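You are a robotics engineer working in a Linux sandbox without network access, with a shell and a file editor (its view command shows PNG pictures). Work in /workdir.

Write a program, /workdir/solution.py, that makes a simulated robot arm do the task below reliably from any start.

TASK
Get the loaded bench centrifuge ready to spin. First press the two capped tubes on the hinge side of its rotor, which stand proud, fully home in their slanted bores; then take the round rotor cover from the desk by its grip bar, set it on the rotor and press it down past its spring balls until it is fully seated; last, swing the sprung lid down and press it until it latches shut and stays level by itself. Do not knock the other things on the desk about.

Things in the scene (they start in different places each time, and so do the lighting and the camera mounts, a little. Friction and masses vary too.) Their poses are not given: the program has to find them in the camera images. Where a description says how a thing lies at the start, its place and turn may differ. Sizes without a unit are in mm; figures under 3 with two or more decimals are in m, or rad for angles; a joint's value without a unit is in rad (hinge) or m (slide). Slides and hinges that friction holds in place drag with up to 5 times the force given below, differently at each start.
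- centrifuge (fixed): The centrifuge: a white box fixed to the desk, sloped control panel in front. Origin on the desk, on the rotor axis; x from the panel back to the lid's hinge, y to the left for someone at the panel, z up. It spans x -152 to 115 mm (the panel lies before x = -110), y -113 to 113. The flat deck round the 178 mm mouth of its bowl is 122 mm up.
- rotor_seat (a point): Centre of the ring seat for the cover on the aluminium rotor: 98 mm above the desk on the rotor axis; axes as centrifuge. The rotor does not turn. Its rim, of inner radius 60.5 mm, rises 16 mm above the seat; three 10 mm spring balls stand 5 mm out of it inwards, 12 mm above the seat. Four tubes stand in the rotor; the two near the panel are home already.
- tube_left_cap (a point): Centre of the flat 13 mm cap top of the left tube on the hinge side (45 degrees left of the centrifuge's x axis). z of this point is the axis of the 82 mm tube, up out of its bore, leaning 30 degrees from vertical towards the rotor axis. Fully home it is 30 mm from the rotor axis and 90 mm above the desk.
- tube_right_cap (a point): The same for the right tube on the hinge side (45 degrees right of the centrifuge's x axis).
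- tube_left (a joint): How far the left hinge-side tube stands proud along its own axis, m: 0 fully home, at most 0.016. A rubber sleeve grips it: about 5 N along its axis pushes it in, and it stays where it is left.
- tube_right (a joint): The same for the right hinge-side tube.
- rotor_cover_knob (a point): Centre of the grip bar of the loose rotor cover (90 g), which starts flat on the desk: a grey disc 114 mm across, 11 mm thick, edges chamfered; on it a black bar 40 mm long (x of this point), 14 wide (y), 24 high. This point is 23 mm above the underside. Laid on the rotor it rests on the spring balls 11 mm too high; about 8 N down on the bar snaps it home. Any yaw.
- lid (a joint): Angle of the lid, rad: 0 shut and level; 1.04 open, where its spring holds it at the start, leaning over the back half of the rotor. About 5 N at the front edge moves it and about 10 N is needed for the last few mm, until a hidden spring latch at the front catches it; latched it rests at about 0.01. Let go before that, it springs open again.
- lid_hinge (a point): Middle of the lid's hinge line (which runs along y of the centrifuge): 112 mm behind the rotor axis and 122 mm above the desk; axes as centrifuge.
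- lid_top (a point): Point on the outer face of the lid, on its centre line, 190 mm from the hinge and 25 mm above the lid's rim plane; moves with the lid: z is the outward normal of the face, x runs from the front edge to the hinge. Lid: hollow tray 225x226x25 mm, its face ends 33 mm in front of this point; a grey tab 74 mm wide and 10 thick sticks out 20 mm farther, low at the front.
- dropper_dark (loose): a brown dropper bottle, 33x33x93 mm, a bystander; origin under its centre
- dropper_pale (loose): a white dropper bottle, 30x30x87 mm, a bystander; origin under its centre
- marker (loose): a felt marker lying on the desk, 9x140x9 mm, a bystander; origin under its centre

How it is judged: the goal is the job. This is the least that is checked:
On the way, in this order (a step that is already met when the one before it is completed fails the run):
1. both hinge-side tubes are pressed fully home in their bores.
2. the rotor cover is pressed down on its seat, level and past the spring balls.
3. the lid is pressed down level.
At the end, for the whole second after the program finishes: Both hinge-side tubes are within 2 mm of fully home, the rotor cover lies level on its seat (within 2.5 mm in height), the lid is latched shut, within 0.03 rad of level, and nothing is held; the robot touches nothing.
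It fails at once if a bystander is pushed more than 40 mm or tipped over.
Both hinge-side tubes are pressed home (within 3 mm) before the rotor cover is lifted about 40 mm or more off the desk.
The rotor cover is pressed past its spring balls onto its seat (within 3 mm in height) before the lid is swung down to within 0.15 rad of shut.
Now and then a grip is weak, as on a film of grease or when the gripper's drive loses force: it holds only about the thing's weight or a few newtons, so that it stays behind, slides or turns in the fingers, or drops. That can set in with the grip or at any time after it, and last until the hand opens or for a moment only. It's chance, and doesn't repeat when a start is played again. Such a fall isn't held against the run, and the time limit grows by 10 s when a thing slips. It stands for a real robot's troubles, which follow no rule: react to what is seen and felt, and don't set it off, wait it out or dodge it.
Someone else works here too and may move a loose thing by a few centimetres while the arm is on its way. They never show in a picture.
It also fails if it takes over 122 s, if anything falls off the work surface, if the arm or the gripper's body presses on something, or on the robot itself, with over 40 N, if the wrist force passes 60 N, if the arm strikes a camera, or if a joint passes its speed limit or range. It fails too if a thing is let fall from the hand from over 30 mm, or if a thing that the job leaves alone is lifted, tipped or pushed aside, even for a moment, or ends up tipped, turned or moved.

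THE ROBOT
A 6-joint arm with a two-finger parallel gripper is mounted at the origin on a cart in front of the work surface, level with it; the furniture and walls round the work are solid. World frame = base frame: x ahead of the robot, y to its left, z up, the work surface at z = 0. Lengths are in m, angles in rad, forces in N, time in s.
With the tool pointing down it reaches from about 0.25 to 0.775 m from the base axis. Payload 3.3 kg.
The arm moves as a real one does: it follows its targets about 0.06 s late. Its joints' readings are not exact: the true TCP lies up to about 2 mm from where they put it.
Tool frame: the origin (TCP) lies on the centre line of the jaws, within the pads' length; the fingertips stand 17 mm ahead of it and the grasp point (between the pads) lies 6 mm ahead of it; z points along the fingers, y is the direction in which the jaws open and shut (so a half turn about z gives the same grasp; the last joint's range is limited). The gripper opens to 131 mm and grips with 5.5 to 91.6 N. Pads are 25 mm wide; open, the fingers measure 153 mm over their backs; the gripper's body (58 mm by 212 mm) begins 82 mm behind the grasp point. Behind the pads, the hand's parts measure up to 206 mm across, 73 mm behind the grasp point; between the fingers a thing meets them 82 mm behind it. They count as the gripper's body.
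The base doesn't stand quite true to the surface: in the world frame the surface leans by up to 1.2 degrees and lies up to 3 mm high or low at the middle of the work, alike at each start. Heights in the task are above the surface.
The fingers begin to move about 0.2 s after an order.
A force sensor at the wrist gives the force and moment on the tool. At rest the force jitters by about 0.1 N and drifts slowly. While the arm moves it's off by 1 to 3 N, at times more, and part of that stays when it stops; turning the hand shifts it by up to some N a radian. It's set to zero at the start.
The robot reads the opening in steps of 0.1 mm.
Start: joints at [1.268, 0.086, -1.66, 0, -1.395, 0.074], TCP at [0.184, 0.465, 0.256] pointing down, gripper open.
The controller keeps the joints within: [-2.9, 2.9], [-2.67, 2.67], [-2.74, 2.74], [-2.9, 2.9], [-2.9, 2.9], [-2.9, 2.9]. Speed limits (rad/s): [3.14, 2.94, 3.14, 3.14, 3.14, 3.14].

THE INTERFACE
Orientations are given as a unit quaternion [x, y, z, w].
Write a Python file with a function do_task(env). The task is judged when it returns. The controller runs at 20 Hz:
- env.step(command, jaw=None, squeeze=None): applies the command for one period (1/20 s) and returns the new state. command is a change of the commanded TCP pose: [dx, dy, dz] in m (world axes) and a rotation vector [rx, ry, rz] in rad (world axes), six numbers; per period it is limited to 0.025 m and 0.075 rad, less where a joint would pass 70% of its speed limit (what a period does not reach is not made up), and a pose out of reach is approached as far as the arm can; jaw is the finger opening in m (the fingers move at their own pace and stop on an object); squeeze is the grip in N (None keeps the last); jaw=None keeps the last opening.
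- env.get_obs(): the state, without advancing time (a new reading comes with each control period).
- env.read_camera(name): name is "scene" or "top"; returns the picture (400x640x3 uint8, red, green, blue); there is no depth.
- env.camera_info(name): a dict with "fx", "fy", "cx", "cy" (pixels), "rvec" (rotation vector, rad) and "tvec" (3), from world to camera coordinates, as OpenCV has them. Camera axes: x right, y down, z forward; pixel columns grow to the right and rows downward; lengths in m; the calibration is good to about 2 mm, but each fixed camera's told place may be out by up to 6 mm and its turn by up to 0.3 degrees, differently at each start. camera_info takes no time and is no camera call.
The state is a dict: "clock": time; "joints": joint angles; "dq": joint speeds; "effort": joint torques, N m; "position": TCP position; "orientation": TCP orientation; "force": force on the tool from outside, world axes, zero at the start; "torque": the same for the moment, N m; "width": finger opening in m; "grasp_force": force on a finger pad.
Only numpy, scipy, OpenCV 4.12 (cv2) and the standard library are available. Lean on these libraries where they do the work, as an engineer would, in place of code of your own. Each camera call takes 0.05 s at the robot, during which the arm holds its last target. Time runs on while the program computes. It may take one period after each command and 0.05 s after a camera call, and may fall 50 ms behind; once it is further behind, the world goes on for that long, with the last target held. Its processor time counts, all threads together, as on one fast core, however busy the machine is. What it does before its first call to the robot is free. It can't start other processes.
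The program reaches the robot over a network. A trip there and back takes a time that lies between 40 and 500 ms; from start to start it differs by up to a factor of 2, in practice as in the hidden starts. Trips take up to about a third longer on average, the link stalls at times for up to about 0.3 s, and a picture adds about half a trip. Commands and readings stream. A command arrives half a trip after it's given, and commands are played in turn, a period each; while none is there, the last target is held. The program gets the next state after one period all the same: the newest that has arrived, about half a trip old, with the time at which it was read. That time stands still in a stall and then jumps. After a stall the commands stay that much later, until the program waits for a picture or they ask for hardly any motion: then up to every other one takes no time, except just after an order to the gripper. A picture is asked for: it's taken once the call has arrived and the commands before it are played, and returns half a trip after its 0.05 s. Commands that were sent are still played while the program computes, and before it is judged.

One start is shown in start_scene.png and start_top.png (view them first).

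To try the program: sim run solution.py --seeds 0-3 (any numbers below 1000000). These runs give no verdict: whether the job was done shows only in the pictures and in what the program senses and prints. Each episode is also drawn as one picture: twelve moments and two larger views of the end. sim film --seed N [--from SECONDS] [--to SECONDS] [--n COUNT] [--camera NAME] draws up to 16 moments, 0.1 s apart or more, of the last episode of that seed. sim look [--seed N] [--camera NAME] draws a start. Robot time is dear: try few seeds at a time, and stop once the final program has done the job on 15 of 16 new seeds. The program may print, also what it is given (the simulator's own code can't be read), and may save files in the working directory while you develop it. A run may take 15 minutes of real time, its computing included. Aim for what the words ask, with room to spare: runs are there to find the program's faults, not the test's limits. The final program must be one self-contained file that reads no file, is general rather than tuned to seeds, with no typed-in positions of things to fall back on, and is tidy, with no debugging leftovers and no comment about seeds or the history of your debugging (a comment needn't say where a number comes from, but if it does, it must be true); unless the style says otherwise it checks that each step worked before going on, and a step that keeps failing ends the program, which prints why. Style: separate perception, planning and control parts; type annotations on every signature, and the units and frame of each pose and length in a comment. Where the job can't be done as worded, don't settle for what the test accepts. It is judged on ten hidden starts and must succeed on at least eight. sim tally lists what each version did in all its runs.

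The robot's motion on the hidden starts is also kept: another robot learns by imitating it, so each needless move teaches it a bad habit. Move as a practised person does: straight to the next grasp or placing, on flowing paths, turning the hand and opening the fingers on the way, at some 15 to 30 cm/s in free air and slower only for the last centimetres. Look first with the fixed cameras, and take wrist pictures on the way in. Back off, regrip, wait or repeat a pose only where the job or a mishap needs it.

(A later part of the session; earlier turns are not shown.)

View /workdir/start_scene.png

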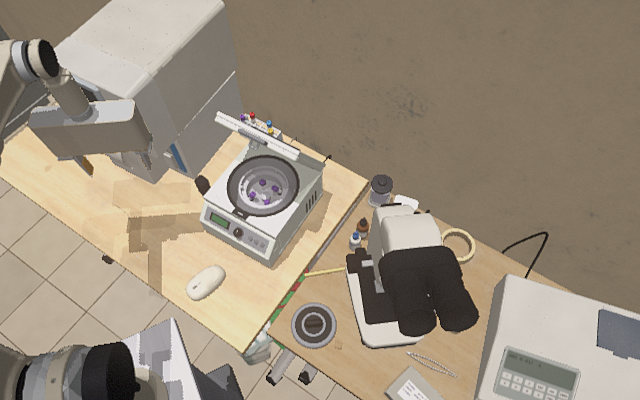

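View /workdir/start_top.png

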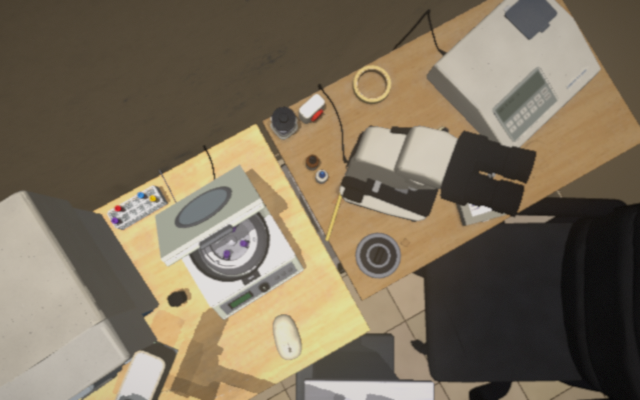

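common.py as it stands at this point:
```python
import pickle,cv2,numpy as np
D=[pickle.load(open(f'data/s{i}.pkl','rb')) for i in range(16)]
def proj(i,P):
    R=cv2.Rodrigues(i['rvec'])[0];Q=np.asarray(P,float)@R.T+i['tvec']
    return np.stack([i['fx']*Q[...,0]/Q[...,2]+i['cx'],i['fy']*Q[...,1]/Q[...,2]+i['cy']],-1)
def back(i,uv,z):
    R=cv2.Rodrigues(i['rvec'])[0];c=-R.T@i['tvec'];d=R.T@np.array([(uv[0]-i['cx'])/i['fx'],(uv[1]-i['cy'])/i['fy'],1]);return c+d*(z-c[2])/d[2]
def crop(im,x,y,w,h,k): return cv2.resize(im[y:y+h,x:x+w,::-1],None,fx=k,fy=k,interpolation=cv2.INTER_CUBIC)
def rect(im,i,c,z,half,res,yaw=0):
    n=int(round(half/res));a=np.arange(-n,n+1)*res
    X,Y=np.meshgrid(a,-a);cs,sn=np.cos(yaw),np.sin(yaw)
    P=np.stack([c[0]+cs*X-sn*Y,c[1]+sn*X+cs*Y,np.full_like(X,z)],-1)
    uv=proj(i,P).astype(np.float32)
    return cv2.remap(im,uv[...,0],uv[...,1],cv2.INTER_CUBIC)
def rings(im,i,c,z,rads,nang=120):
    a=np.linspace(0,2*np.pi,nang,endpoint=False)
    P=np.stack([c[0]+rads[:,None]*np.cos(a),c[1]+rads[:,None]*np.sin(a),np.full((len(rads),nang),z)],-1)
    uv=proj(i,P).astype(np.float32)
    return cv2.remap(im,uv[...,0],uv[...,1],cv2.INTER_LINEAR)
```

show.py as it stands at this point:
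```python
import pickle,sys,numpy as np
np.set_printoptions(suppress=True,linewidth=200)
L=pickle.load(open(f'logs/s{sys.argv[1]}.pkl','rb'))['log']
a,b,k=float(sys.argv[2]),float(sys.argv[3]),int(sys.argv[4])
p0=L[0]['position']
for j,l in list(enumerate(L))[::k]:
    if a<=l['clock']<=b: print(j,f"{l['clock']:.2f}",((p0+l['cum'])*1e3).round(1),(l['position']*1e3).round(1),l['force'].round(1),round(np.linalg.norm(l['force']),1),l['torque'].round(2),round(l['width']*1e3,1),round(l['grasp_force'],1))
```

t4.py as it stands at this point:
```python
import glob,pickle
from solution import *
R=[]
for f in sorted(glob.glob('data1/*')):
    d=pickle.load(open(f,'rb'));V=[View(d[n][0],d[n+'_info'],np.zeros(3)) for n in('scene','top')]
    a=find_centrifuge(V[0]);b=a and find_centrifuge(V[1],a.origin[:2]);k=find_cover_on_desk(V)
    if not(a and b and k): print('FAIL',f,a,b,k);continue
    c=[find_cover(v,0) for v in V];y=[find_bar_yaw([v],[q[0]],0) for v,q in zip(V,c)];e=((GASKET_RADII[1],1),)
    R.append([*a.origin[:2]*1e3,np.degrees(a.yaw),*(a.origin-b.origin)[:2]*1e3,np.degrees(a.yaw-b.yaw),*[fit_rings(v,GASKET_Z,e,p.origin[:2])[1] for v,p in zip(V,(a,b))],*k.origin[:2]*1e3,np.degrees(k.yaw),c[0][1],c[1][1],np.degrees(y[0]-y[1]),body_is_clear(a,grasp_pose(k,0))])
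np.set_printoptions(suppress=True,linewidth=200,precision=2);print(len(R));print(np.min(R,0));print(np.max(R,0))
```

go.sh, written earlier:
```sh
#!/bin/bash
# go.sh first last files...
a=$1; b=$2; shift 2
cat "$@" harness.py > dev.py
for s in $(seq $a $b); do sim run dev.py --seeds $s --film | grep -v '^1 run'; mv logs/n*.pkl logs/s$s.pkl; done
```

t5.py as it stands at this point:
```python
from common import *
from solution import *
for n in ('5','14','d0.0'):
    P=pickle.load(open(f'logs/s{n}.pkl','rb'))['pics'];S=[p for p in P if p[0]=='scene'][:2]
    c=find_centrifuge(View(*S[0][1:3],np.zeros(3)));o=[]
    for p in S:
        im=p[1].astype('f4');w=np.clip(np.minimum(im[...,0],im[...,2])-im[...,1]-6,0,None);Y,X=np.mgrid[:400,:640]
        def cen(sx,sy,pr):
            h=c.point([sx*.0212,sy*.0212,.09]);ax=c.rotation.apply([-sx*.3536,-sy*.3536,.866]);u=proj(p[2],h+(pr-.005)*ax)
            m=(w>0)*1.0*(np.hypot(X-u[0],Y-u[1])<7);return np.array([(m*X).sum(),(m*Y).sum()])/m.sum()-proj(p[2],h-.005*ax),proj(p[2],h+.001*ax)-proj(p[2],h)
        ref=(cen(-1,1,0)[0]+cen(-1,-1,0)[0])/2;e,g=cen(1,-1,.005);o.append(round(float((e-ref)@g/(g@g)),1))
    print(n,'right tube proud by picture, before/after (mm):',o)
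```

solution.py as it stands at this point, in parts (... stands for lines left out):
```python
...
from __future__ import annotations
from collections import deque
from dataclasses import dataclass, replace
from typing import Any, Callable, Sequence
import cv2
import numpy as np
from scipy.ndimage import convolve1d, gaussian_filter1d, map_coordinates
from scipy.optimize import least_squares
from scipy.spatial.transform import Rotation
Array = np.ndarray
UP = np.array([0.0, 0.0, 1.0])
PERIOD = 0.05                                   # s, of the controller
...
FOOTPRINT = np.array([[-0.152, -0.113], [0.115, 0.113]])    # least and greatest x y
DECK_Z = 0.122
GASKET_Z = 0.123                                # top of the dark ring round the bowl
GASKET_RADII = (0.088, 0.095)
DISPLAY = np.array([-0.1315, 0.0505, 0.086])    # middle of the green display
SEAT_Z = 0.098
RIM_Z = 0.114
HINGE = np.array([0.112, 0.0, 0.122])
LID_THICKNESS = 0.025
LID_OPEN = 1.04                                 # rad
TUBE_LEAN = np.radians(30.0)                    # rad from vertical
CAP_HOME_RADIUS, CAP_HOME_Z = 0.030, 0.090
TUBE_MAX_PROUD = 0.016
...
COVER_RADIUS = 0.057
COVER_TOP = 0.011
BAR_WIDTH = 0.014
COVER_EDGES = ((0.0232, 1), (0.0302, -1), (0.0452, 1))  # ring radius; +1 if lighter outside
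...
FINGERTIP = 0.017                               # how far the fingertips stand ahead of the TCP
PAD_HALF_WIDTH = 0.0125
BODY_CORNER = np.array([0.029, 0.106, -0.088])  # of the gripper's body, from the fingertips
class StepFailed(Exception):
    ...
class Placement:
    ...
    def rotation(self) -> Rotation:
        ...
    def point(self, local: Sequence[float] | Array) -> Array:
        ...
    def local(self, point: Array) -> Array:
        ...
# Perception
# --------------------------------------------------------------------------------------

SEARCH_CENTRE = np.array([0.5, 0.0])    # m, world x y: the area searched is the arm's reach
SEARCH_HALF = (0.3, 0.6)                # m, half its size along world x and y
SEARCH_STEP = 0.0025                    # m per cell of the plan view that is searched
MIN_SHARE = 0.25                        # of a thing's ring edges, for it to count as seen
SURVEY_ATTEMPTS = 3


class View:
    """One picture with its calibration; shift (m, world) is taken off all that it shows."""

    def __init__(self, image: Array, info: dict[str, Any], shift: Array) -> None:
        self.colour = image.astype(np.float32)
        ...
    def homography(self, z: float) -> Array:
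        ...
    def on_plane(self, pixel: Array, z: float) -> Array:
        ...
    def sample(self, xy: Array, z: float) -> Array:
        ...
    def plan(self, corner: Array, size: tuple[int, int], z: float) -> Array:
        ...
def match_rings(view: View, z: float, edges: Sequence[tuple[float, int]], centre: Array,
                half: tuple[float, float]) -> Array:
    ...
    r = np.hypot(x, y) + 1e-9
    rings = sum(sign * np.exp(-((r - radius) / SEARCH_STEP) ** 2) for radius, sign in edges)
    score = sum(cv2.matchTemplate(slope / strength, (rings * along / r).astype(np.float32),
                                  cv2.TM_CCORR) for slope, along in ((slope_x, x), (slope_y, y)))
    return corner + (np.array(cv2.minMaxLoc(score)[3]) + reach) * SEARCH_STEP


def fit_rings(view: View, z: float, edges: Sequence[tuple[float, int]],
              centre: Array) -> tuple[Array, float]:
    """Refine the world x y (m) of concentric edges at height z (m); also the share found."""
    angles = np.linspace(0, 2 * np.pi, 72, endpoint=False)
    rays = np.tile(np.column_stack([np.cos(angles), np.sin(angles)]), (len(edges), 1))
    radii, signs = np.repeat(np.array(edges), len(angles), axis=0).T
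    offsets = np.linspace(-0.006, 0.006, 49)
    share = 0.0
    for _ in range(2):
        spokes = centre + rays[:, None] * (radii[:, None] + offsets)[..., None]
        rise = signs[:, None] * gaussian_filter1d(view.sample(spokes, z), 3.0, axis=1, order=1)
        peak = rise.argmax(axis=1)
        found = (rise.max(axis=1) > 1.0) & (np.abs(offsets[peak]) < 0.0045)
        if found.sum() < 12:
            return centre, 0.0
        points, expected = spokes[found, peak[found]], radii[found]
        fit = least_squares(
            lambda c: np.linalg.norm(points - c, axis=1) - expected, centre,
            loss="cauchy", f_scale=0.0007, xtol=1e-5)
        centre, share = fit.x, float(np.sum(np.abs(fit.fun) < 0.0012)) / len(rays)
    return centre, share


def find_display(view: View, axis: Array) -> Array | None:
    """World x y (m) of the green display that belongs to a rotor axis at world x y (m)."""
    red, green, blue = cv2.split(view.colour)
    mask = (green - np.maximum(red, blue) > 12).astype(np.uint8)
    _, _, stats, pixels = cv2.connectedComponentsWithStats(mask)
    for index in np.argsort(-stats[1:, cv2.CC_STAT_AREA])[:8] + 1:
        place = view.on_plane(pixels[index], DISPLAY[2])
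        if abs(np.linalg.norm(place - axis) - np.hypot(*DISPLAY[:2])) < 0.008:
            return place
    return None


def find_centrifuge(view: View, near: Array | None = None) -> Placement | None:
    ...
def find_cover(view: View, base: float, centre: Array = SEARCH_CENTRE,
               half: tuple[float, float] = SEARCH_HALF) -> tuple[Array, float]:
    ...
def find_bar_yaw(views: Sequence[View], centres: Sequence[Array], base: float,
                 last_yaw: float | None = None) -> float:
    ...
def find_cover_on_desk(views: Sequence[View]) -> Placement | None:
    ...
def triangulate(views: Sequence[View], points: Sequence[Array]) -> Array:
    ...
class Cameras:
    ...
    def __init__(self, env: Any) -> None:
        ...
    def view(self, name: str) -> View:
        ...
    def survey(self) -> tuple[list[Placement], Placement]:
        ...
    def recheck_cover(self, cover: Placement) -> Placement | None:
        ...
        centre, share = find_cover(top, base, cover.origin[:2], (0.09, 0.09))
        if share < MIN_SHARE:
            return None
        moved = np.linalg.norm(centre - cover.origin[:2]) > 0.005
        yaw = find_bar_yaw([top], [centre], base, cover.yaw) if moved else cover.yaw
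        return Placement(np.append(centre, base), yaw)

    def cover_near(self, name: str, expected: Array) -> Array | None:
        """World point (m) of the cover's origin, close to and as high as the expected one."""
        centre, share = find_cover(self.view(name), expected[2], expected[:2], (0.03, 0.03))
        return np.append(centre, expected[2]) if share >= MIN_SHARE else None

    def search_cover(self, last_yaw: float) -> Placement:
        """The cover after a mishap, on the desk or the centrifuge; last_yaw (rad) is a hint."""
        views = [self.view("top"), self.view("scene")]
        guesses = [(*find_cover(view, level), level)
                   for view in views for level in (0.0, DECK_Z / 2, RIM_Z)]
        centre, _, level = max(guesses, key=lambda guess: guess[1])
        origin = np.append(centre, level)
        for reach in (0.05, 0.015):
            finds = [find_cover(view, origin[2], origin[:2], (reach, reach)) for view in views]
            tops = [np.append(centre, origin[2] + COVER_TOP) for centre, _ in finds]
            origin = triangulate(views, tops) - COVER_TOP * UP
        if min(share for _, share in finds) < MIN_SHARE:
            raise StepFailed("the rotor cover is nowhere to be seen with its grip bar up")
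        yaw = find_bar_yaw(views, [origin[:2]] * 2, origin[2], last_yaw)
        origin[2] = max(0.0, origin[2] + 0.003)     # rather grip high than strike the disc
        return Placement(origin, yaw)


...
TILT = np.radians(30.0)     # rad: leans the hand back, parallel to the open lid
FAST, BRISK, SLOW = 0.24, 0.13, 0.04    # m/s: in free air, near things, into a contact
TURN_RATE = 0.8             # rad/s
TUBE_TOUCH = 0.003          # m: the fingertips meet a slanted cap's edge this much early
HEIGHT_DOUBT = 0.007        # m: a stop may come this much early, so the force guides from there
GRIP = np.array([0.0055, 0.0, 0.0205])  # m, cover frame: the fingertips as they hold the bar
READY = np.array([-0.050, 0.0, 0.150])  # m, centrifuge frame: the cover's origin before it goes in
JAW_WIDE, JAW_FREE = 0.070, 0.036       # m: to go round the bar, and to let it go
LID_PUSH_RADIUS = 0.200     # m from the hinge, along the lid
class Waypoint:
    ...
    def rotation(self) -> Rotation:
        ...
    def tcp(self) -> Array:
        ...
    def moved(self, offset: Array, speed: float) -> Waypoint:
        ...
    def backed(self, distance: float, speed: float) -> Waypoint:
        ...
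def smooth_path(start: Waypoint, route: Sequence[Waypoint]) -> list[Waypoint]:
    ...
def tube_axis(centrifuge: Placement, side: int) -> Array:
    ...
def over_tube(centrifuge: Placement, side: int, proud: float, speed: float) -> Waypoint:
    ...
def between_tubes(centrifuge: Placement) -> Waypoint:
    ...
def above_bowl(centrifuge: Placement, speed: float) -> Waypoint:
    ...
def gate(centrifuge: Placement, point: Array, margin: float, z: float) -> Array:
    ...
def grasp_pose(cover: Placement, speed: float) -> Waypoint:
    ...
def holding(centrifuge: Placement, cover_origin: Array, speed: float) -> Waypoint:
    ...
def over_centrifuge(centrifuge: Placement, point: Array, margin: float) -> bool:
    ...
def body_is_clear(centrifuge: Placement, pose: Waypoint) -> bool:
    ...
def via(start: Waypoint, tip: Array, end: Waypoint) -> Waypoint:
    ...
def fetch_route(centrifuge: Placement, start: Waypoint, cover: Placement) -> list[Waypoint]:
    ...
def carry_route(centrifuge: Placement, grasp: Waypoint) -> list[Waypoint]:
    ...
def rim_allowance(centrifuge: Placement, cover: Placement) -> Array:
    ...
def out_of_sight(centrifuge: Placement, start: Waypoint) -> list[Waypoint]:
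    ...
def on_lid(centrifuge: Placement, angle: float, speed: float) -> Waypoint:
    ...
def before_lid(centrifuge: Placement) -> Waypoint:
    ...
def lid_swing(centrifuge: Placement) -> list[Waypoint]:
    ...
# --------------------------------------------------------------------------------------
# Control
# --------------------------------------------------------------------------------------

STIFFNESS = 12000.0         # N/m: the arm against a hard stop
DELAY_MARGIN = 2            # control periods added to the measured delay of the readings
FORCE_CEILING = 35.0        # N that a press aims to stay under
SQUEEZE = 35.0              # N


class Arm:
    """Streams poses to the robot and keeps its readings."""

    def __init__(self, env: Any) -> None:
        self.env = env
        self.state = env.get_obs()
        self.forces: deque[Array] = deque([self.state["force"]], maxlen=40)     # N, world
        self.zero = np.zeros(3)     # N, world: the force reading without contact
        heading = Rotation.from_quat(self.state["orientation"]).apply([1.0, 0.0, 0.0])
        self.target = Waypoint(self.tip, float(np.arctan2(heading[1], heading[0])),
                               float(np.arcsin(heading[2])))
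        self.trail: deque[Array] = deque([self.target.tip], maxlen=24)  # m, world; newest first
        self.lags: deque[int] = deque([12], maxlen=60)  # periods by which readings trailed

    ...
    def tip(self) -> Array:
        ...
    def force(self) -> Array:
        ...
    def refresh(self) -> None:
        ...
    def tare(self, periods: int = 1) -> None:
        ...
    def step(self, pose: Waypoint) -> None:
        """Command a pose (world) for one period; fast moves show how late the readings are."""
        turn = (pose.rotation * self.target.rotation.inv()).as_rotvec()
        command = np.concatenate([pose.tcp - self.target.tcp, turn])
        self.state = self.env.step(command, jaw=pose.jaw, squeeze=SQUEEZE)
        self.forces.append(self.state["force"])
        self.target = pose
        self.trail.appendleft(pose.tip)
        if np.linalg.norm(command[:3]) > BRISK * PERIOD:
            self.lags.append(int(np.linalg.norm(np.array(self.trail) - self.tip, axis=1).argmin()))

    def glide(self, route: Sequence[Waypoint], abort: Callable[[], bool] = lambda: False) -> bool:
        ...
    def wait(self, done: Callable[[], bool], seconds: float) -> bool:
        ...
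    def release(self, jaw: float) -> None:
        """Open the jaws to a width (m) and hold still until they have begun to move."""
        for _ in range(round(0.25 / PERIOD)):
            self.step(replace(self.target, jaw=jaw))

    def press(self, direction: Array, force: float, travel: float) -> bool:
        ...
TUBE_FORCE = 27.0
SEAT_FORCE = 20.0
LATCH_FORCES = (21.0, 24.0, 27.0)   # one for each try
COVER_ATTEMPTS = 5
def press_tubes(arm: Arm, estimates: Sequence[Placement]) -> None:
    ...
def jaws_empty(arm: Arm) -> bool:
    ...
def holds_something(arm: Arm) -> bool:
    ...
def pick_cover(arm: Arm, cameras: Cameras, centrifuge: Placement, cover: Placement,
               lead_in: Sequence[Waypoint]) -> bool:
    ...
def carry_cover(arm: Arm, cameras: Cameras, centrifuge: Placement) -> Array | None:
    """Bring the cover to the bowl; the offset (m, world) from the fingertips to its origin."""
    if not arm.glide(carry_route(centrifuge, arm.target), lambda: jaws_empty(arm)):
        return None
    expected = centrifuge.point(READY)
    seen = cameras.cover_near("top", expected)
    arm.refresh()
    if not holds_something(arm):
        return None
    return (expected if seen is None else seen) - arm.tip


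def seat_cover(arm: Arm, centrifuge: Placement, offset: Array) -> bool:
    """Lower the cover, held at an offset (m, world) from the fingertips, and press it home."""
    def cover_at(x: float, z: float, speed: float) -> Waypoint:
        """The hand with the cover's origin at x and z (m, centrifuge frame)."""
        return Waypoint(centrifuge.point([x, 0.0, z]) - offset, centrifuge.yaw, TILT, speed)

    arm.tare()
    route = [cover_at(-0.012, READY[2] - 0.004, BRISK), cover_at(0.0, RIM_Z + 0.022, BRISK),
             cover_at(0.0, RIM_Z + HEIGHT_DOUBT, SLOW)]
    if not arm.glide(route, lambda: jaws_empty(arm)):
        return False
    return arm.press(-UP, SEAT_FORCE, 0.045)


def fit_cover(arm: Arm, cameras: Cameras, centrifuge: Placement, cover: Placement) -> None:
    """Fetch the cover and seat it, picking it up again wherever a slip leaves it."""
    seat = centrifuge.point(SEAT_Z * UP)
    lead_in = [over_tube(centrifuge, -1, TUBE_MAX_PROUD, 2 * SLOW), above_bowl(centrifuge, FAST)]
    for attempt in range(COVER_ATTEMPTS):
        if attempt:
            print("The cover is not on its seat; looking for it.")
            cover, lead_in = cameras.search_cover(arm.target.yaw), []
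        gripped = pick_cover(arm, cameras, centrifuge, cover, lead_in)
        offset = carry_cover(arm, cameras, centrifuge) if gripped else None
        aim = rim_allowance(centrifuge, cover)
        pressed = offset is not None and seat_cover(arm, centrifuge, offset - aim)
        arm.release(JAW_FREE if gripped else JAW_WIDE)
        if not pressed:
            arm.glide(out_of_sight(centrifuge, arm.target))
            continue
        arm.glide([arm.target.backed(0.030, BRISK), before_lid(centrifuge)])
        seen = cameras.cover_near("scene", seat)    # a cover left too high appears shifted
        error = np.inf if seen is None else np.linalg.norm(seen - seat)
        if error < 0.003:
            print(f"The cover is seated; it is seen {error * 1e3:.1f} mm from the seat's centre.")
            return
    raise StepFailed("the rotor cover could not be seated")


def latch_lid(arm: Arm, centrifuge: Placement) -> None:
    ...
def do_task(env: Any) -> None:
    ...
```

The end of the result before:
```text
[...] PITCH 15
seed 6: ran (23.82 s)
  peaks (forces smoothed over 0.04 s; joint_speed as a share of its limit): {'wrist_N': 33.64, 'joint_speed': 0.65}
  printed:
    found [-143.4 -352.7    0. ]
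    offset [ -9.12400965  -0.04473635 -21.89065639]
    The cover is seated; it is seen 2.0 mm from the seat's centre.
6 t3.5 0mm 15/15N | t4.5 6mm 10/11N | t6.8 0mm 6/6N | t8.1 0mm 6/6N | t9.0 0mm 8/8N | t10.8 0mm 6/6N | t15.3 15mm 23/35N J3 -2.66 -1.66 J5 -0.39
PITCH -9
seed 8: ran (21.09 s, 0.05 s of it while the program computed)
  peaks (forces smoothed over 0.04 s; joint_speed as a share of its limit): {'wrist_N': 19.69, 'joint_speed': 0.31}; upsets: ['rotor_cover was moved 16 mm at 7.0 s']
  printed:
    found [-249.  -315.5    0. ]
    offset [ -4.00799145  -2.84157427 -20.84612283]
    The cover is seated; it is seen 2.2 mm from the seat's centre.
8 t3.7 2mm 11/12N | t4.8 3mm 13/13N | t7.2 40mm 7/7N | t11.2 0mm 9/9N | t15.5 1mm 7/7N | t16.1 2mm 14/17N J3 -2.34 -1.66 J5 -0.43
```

```bash
cd /workdir; cat > t9.py <<'E'
from common import *
from solution import *
import sys
def tilt(v,c,z):
    an=np.linspace(0,2*np.pi,72,endpoint=False);ry=np.tile(np.c_[np.cos(an),np.sin(an)],(3,1));rad,sg=np.repeat(np.array(COVER_EDGES),72,0).T;of=np.linspace(-.006,.006,49)
    sp=c+ry[:,None]*(rad[:,None]+of)[...,None];g=sg[:,None]*gaussian_filter1d(v.sample(sp,z),3,axis=1,order=1);k=g.argmax(1);ok=(g.max(1)>1)&(abs(of[k])<.0055);pts=np.c_[sp[ok,k[ok]],np.full(ok.sum(),z)];d=pts-v.eye
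    def f(x):
        n=np.r_[-x[2:4],1];o=np.r_[x[:2],z];q=v.eye+d*((o-v.eye)@n/(d@n))[:,None];return np.linalg.norm(q-o,axis=1)-rad[ok]
    return least_squares(f,[*c,0,0],loss='cauchy',f_scale=.0007,x_scale=[1,1,30,30]).x
o=[]
for n in sys.argv[1:]:
    P=pickle.load(open(f'logs/s{n}.pkl','rb'))['pics'];V=[View(p[1],p[2],np.zeros(3)) for p in P];a=find_centrifuge(V[0])
    for k in [i for i,p in enumerate(P) if p[0]=='scene' and p[3]['position'][2]>.33 and P[i-1][3]['position'][2]<.3]:
        c,sh=find_cover(V[k],SEAT_Z,a.origin[:2],(.03,.03));x=tilt(V[k],c,.109)
        print(n,k,((c-a.origin[:2])*1e3).round(1),round(sh,2),'fit',((x[:2]-a.origin[:2])*1e3).round(1),np.degrees(a.rotation.inv().apply([*x[2:],0])[:2]).round(1))
        if n in'468':o.append(rect(P[k][1],P[k][2],a.origin,.109,.075,.0005,a.yaw)[...,::-1])
cv2.imwrite('z.png',np.hstack(o))
E
python3 t9.py 1 2 3 5 14 15 206 209 301 4 6 8; python3 show.py 8 14.5 18 3 | cut -c1-120
```

View /workdir/z.png

```text
1 4 [-0.3  0.6] 0.73 fit [-0.3  0.5] [1.7 1.8]
2 4 [-0.2  0.8] 0.75 fit [-0.2  1.1] [0.3 2.3]
3 4 [-0.3  0.8] 0.8 fit [-0.3  0.8] [1.4 1. ]
5 11 [-0.2  0.5] 0.81 fit [-0.2  0.6] [1.  1.5]
14 7 [-0.4  1.4] 0.62 fit [-0.3  1.5] [2.4 2.4]
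15 4 [0.4 1.4] 0.79 fit [0.4 1.4] [1.4 2.2]
206 4 [-0.6  0.3] 0.8 fit [-0.6  0.3] [1.  1.8]
209 4 [-0.1  1.5] 0.79 fit [-0.2  1.3] [1.7 2.3]
301 4 [6.6 6.1] 0.45 fit [7.6 7.8] [13.2  4.9]
301 9 [-0.5  0.8] 0.65 fit [-0.5  0.6] [1.9 3.1]
4 4 [10.   8.1] 0.42 fit [9.3 7.1] [13.4  2.7]
4 9 [0.2 6.6] 0.57 fit [0.1 6.4] [ 6.3 -1.6]
4 14 [5.8 7.8] 0.51 fit [4.8 6.5] [11.   2.8]
4 19 [0.3 6.5] 0.56 fit [0.2 6.4] [ 6.7 -1.4]
6 4 [-0.3  2. ] 0.73 fit [-0.3  2. ] [0.8 2.5]
8 4 [1.6 1.5] 0.47 fit [2.1 3.3] [8.7 6. ]
252 14.57 [488.3 322.7 151.6] [488.9 323.  154. ] [ 0.2  1.2 -1.4] 1.9 [-0.48  0.07 -0.22] 13.7 34.9
255 14.69 [488.3 322.7 150.9] [489.  323.  153.5] [ 1.5  0.4 -1. ] 1.9 [-0.54 -0.22 -0.35] 13.7 34.9
258 14.85 [488.3 322.7 150.4] [489.  322.9 152.8] [ 2.1  0.3 -0.5] 2.2 [-0.55 -0.42 -0.42] 13.7 34.9
261 15.01 [488.3 322.7 149.7] [488.9 322.9 151.9] [ 2.6  1.4 -0.5] 3.0 [-0.38 -0.53 -0.35] 13.7 34.9
264 15.16 [488.3 322.7 149. ] [488.9 322.9 151.3] [ 2.9  2.8 -0.9] 4.2 [-0.11 -0.56 -0.23] 13.7 34.9
267 15.32 [488.3 322.7 148.2] [488.9 323.  150.5] [ 3.   3.9 -1.7] 5.2 [ 0.02 -0.59 -0.17] 13.7 34.9
270 15.45 [488.3 322.7 147.4] [488.7 322.9 149.7] [ 3.4  4.  -2.7] 5.9 [ 0.01 -0.59 -0.19] 13.7 34.9
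273 15.62 [488.3 322.7 146.6] [488.6 322.8 148.6] [ 3.9  4.8 -3.9] 7.3 [ 0.07 -0.61 -0.13] 13.7 34.9
276 15.75 [488.3 322.7 146. ] [488.7 323.  148.2] [ 3.2  2.8 -0.6] 4.3 [-0.19 -0.62 -0.26] 13.7 34.9
279 15.92 [488.3 322.7 145.4] [488.9 323.1 147.8] [2.7 2.6 2.4] 4.5 [-0.13 -0.63 -0.28] 13.7 34.9
282 16.04 [488.3 322.7 144.9] [489.1 323.2 147.4] [1.9 2.6 4.6] 5.6 [-0.08 -0.61 -0.23] 13.7 34.9
285 16.22 [488.3 322.7 144.3] [489.2 323.3 147.2] [-0.8  2.7  7.6] 8.1 [ 0.13 -0.31 -0.13] 13.7 35.0
288 16.35 [488.3 322.7 144. ] [489.3 323.3 147. ] [-2.2  0.7 11.1] 11.3 [-0.05 -0.31 -0.23] 13.7 35.0
291 16.52 [488.3 322.7 143.6] [489.4 323.5 146.7] [-2.4  1.2 11.3] 11.6 [ 0.04 -0.31 -0.19] 13.7 35.0
294 16.67 [488.3 322.7 143.1] [489.5 323.6 146.5] [-2.8  1.3 11.9] 12.3 [ 0.13 -0.25 -0.17] 13.7 35.0
297 16.80 [488.3 322.7 142.7] [489.6 323.6 146.3] [-3.2  1.4 12.5] 13.0 [ 0.18 -0.22 -0.12] 13.7 35.0
300 16.94 [488.3 322.7 142.4] [489.7 323.7 146.1] [-3.7  0.3 14.9] 15.3 [ 0.12 -0.28 -0.14] 13.7 35.0
303 17.11 [488.3 322.7 142.1] [489.8 323.8 145.8] [-4.6 -0.3 16.5] 17.1 [ 0.12 -0.24 -0.16] 13.7 35.0
306 17.27 [488.3 322.7 141.7] [489.9 323.8 145.6] [-4.8 -0.1 16.6] 17.3 [ 0.16 -0.26 -0.1 ] 13.7 35.0
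309 17.40 [488.3 322.7 141.4] [489.9 323.8 145.4] [-4.5  0.  16.6] 17.2 [ 0.17 -0.26 -0.1 ] 13.7 35.0
312 17.56 [488.3 322.7 141.3] [490.  323.8 145.1] [-3.5  0.3 15.1] 15.5 [ 0.09 -0.28 -0.12] 13.7 35.0
315 17.60 [488.3 322.7 141.3] [489.9 323.8 144.9] [-3.2  0.2 15. ] 15.3 [ 0.11 -0.41 -0.13] 13.7 35.0
318 17.86 [487.4 322.1 143.1] [489.7 323.6 143.6] [-0.4  1.9  9.4] 9.6 [ 0.12 -0.44 -0.12] 13.7 35.0
```

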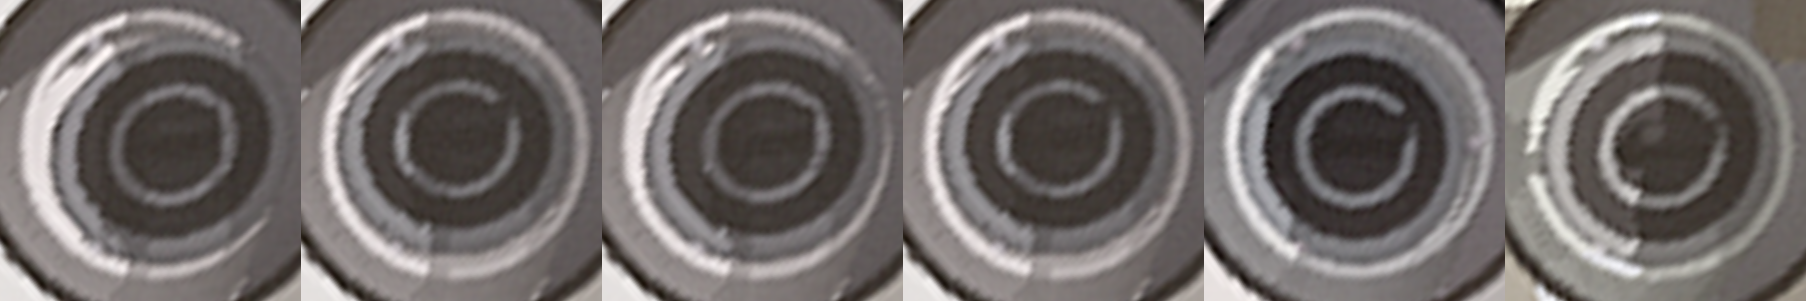

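```bash
cd /workdir; python3 - <<'E'
s=open('solution.py').read()
def rep(a,b):
    global s
    assert s.count(a)==1,a
    s=s.replace(a,b)
def between(a,b,new):
    global s
    i=s.index(a);j=s.index(b,i);s=s[:i]+new+s[j:]
between('def fit_rings','def find_display','''def edge_points(view: View, z: float, edges: Sequence[tuple[float, int]],
                centre: Array) -> tuple[Array, Array]:
    """World x y (m) of points on concentric edges at height z (m), and each one's edge index."""
    angles = np.linspace(0, 2 * np.pi, SPOKES, endpoint=False)
    rays = np.tile(np.column_stack([np.cos(angles), np.sin(angles)]), (len(edges), 1))
    radii, signs = np.repeat(np.array(edges), SPOKES, axis=0).T
    offsets = np.linspace(-0.006, 0.006, 49)
    spokes = centre + rays[:, None] * (radii[:, None] + offsets)[..., None]
    rise = signs[:, None] * gaussian_filter1d(view.sample(spokes, z), 3.0, axis=1, order=1)
    peak = rise.argmax(axis=1)
    found = np.flatnonzero((rise.max(axis=1) > 1.0) & (np.abs(offsets[peak]) < 0.005))
    return spokes[found, peak[found]], found // SPOKES


def fit_rings(view: View, z: float, edges: Sequence[tuple[float, int]],
              centre: Array) -> tuple[Array, float]:
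    """Refine the world x y (m) of concentric edges at height z (m); also the share found."""
    share = 0.0
    for _ in range(2):
        points, ring = edge_points(view, z, edges, centre)
        if len(points) < 12:
            return centre, 0.0
        radii = np.array(edges)[ring, 0]
        fit = least_squares(lambda c: np.linalg.norm(points - c, axis=1) - radii, centre,
                            loss="cauchy", f_scale=0.0007, xtol=1e-5)
        centre, share = fit.x, np.sum(np.abs(fit.fun) < 0.0012) / (SPOKES * len(edges))
    return centre, float(share)


def cover_slant(view: View, origin: Array) -> float:
    """How far (rad) the cover at a world point (m) is from level, by its rings' distortion."""
    top = origin + COVER_TOP * UP
    points, ring = edge_points(view, top[2], COVER_EDGES, top[:2])
    rays = np.column_stack([points, np.full(len(points), top[2])]) - view.eye

    def misfit(guess: Array) -> Array:
        """Radial errors (m) for a centre's world x y (m), two slopes and the edges' radii (m)."""
        centre, normal = np.append(guess[:2], top[2]), np.append(-guess[2:4], 1.0)
        hits = view.eye + rays * ((centre - view.eye) @ normal / (rays @ normal))[:, None]
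        return np.linalg.norm(hits - centre, axis=1) - guess[4:][ring]

    start = [*top[:2], 0.0, 0.0, *(radius for radius, _ in COVER_EDGES)]
    fit = least_squares(misfit, start, loss="cauchy", f_scale=0.0007, x_scale="jac", ftol=1e-4)
    return float(np.arctan(np.hypot(*fit.x[2:4])))


''')
rep('SURVEY_ATTEMPTS = 3\n','SPOKES = 72                             # along which the edge of a ring is sought\nSURVEY_ATTEMPTS = 3\n')
between('    def cover_near','    def search_cover','''    def cover_in_hand(self, expected: Array) -> Array:
        """World point (m) of the held cover's origin; the expected one if it is hidden."""
        centre, share = find_cover(self.view("top"), expected[2], expected[:2], (0.03, 0.03))
        return np.append(centre, expected[2]) if share >= MIN_SHARE else expected

    def seating_error(self, seat: Array) -> tuple[float, float]:
        """How far the cover appears from its seat (m, world): distance (m) and slant (rad).

        The scene camera looks obliquely, so a cover that is too high appears shifted.
        """
        scene = self.view("scene")
        centre, share = find_cover(scene, seat[2], seat[:2], (0.03, 0.03))
        if share < MIN_SHARE:
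            return np.inf, np.inf
        distance = float(np.linalg.norm(centre - seat[:2]))
        return distance, cover_slant(scene, np.append(centre, seat[2]))

''')
rep('''    expected = centrifuge.point(READY)
    seen = cameras.cover_near("top", expected)
    arm.refresh()
    if not holds_something(arm):
        return None
    return (expected if seen is None else seen) - arm.tip
''','''    origin = cameras.cover_in_hand(centrifuge.point(READY))
    arm.refresh()
    return origin - arm.tip if holds_something(arm) else None
''')
between('        seen = cameras.cover_near("scene"','            return\n','''        distance, slant = cameras.seating_error(seat)
        print(f"The cover is {distance * 1e3:.1f} mm off its seat and {np.degrees(slant):.1f} "
              "degrees off level, as seen.")
        if distance < 0.003 and slant < np.radians(4.5):
''')
rep('''SQUEEZE = 35.0              # N
''','''FIRM, LIGHT = 35.0, 7.0     # N of grip: to carry a thing, and to let it turn in the fingers
''')
rep('squeeze=SQUEEZE','squeeze=self.squeeze')
rep('''        heading = Rotation''','''        self.squeeze = FIRM         # N
        heading = Rotation''')
rep('''        """Open the jaws to a width (m) and hold still until they have begun to move."""
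''','''        """Open the jaws to a width (m) and hold still until they have begun to move."""
''')
rep('''            self.step(replace(self.target, jaw=jaw))
''','''            self.step(replace(self.target, jaw=jaw))
        self.squeeze = FIRM
''')
rep('''    """Lower the cover, held at an offset (m, world) from the fingertips, and press it home."""
''','''    """Lower the cover, held at an offset (m, world) from the fingertips, and press it home.

    The grip is light, so that the cover can come level even if it has turned in the fingers.
    These then slide down the bar and press on the disc.
    """
''')
rep('''    route = [cover_at(-0.012''','''    if arm.state["grasp_force"] > FIRM / 2:
        arm.squeeze = LIGHT
    route = [cover_at(-0.012''')
open('solution.py','w').write(s)
E
cat > t10.py <<'E'
from common import *
from solution import *
import sys,time
for n in sys.argv[1:]:
    P=pickle.load(open(f'logs/s{n}.pkl','rb'))['pics'];V=[View(p[1],p[2],np.zeros(3)) for p in P];a=find_centrifuge(V[0])
    for k in [i for i,p in enumerate(P) if p[0]=='scene' and p[3]['position'][2]>.33 and P[i-1][3]['position'][2]<.3]:
        c,sh=find_cover(V[k],SEAT_Z,a.origin[:2],(.03,.03));t=time.time();x=cover_slant(V[k],np.r_[c,SEAT_Z])
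        print(n,k,np.linalg.norm((c-a.origin[:2])*1e3).round(1),round(sh,2),np.degrees(x).round(1),round(time.time()-t,3))
E
python3 t10.py 1 2 3 5 14 15 206 209 d0.0 d0.15 301 4 6 8; python3 t4.py; mkdir -p keep; cp logs/s{4,6,8,301}.pkl keep/
sed "s/PITCH/0/" pitch.py > d1.py; ./go.sh 3 3 solution.py d1.py; python3 show.py 3 13 24 5 | cut -c1-120
```

```text
1 4 0.7 0.73 1.5 0.003
2 4 0.8 0.75 2.0 0.003
3 4 0.9 0.8 1.0 0.003
5 11 0.6 0.81 0.9 0.002
14 7 1.5 0.62 2.7 0.003
15 4 1.5 0.79 1.5 0.004
206 4 0.7 0.8 1.3 0.003
209 4 1.5 0.79 1.8 0.003
d0.0 7 0.8 0.69 2.7 0.004
d0.15 11 0.8 0.7 2.2 0.003
301 4 9.3 0.44 13.2 0.004
301 9 1.0 0.66 2.3 0.003
4 4 12.9 0.41 12.9 0.005
4 9 6.7 0.6 6.5 0.003
4 14 9.7 0.52 9.7 0.004
4 19 6.7 0.56 6.6 0.004
6 4 2.0 0.73 1.1 0.004
8 4 2.4 0.49 7.6 0.004
39
[446.3  281.49  22.82 -10.34 -19.24  -1.04   0.43   0.46 451.93 -99.07 -29.     0.81   0.94  -5.     1.  ]
[532.94 352.49  37.28  11.71  15.41   2.88   0.94   0.56 516.48   5.92  38.     0.98   1.     8.     1.  ]
seed 3: ran (39.26 s, 0.12 s of it while the program computed)
  peaks (forces smoothed over 0.04 s; joint_speed as a share of its limit): {'wrist_N': 27.29, 'joint_speed': 0.36}; upsets: ['rotor_cover was moved 25 mm at 6.2 s']
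  printed:
    found [-214.9 -266.1    0. ]
    offset [ -6.63754998  -2.93706775 -21.37349813]
    The cover is 9.6 mm off its seat and 12.3 degrees off level, as seen.
    The cover is not on its seat; looking for it.
    found [  8.3  -0.4 109.6]
    offset [ -0.77543515  -3.9539467  -23.88535987]
    The cover is 0.8 mm off its seat and 1.5 degrees off level, as seen.
seed 3 drawn, picture: /workdir/pics/film_102_3.png
225 13.11 [501.3 313.7 157.7] [499.9 315.8 167.8] [ 0.1 -0.9 -1.4] 1.7 [-0.43  0.68 -0.  ] 14.0 7.0
230 13.37 [501.3 313.7 156.5] [502.1 315.4 161.5] [ 0.3 -1.1 -0.3] 1.2 [-0.41  0.66 -0.01] 14.0 7.0
235 13.61 [501.3 313.7 154.8] [501.6 314.3 158. ] [ 0.2 -0.7 -0.8] 1.1 [-0.4   0.65  0.  ] 14.0 7.0
240 13.82 [501.3 313.7 153.2] [501.5 314.1 156.5] [ 0.3 -1.  -0.5] 1.2 [-0.41  0.65  0.  ] 14.0 7.0
245 14.09 [501.3 313.7 151.6] [501.4 314.  154.5] [-0.1 -0.7 -0.6] 0.9 [-0.4   0.65  0.  ] 14.0 7.0
250 14.38 [501.3 313.7 150. ] [501.4 313.9 152.6] [ 0.2 -0.7 -0.6] 0.9 [-0.42  0.65  0.  ] 14.0 7.0
255 14.62 [501.3 313.7 148.4] [501.4 313.9 151. ] [ 0.1 -0.8 -0.7] 1.1 [-0.39  0.65  0.01] 14.0 7.0
260 14.83 [501.3 313.7 146.8] [501.4 313.9 149.7] [-0.8 -1.3  0.4] 1.6 [-0.42  0.68  0.  ] 14.0 7.0
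265 15.11 [501.3 313.7 145.6] [501.6 314.  148.4] [-2.6 -4.   5.2] 7.1 [-0.61  0.61 -0.12] 14.0 7.0
270 15.36 [501.3 313.7 144.3] [502.  313.9 147.2] [-1.5 -4.7  6.1] 7.8 [-0.69  0.34 -0.23] 14.0 7.0
275 15.59 [501.3 313.7 143. ] [502.1 313.8 146. ] [-2.7 -1.4  4.4] 5.3 [-0.17  0.69  0.17] 14.0 7.0
280 15.87 [501.3 313.7 141.6] [501.3 313.3 143.5] [-3.7 -1.9  3.5] 5.5 [-0.3   1.05  0.14] 14.0 7.0
285 16.11 [501.3 313.7 140.5] [501.8 313.7 143.1] [-2.5 -4.9  6.8] 8.7 [-0.74  0.39 -0.29] 14.0 7.0
290 16.36 [501.3 313.7 139.3] [502.3 314.1 142.5] [-3.5 -4.7  9.6] 11.2 [-0.52  0.34 -0.16] 14.0 7.0
295 16.60 [501.3 313.7 138.4] [502.7 314.4 142.1] [-3.2 -5.2 11.7] 13.2 [-0.55  0.09 -0.26] 14.0 7.0
300 16.86 [501.3 313.7 137.4] [503.  314.6 141.5] [-2.6 -5.8 12.7] 14.2 [-0.59 -0.07 -0.34] 14.0 7.0
305 17.12 [501.3 313.7 136.4] [503.2 314.7 140.6] [-1.7 -5.8 12.9] 14.3 [-0.58 -0.22 -0.38] 14.0 7.0
310 17.37 [501.3 313.7 135.4] [503.3 314.8 139.8] [-1.4 -5.9 13. ] 14.3 [-0.57 -0.3  -0.41] 14.0 7.0
315 17.60 [501.3 313.7 134.5] [503.4 314.8 139. ] [-0.9 -5.7 13.1] 14.3 [-0.59 -0.37 -0.44] 14.0 7.0
320 17.87 [501.3 313.7 133.5] [503.5 314.9 138. ] [-0.7 -5.8 13.1] 14.3 [-0.6  -0.43 -0.47] 14.0 7.0
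325 18.09 [501.3 313.7 132.5] [503.5 314.9 137.2] [-0.4 -5.9 13.2] 14.4 [-0.6  -0.48 -0.49] 14.0 7.0
330 18.38 [501.3 313.7 131.6] [503.5 314.9 136.1] [ 0.  -6.1 13.1] 14.5 [-0.62 -0.52 -0.51] 14.0 7.0
335 18.61 [501.3 313.7 130.6] [503.6 314.9 135.2] [ 0.2 -6.2 13. ] 14.5 [-0.64 -0.56 -0.54] 14.0 7.0
340 18.85 [501.3 313.7 129.6] [503.6 314.9 134.3] [-0.7 -6.9 14.7] 16.3 [-0.68 -0.55 -0.55] 14.0 8.0
345 19.08 [501.3 313.7 128.9] [503.9 315.2 133.9] [-1.8 -6.4 16.8] 18.1 [-0.46 -0.44 -0.31] 14.0 9.1
350 19.36 [501.3 313.7 128.3] [504.2 315.4 133.6] [-1.7 -7.9 19. ] 20.7 [-0.56 -0.71 -0.47] 14.0 9.5
355 19.62 [501.3 313.7 128.1] [504.5 315.5 133.3] [-2.7 -9.5 22.3] 24.4 [-0.67 -0.84 -0.58] 14.1 11.4
360 19.85 [499.3 312.5 132.2] [504.6 315.5 133.2] [ -3.5 -10.4  23.6] 26.0 [-0.72 -0.75 -0.61] 14.1 12.0
365 20.11 [487.6 305.2 162. ] [505.2 314.9 133.1] [  4.4 -14.8  21.7] 26.6 [-1.69 -2.04 -1.42] 34.7 10.8
370 20.36 [474.6 296.5 216.8] [493.9 306.4 141.2] [-0.3 -0.7 -1. ] 1.3 [-0.39  0.62 -0.01] 35.9 0.0
375 20.62 [461.9 287.7 275. ] [477.7 296.3 190.6] [ 0.2 -0.7 -0.5] 0.9 [-0.31  0.5  -0.  ] 36.0 0.0
380 20.87 [449.6 279.3 330.7] [465.7 290.4 248. ] [ 0.5 -0.6  0.7] 1.0 [-0.26  0.41  0.01] 36.0 0.0
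385 21.12 [445.1 276.2 351.3] [453.3 282.3 306.4] [ 0.5 -0.4  0.2] 0.7 [-0.22  0.35 -0.  ] 36.0 0.0
390 22.77 [447.4 277.2 343.1] [445.2 276.4 351.8] [ 0.4 -0.7  0.1] 0.8 [-0.18  0.29 -0.01] 36.0 0.0
395 23.03 [461.1 283.1 294. ] [446.1 276.8 351.1] [ 0.1 -1.1  2.1] 2.4 [-0.2   0.31 -0.  ] 36.0 0.0
400 23.27 [477.2 289.9 236.4] [457.1 282.1 312.8] [ 1.3 -0.4  0. ] 1.4 [-0.23  0.29 -0.01] 68.2 0.0
405 23.52 [488.8 294.6 195.7] [471.8 288.1 258.4] [ 0.3 -0.6  0.5] 0.9 [-0.34  0.39 -0.  ] 70.0 0.0
```

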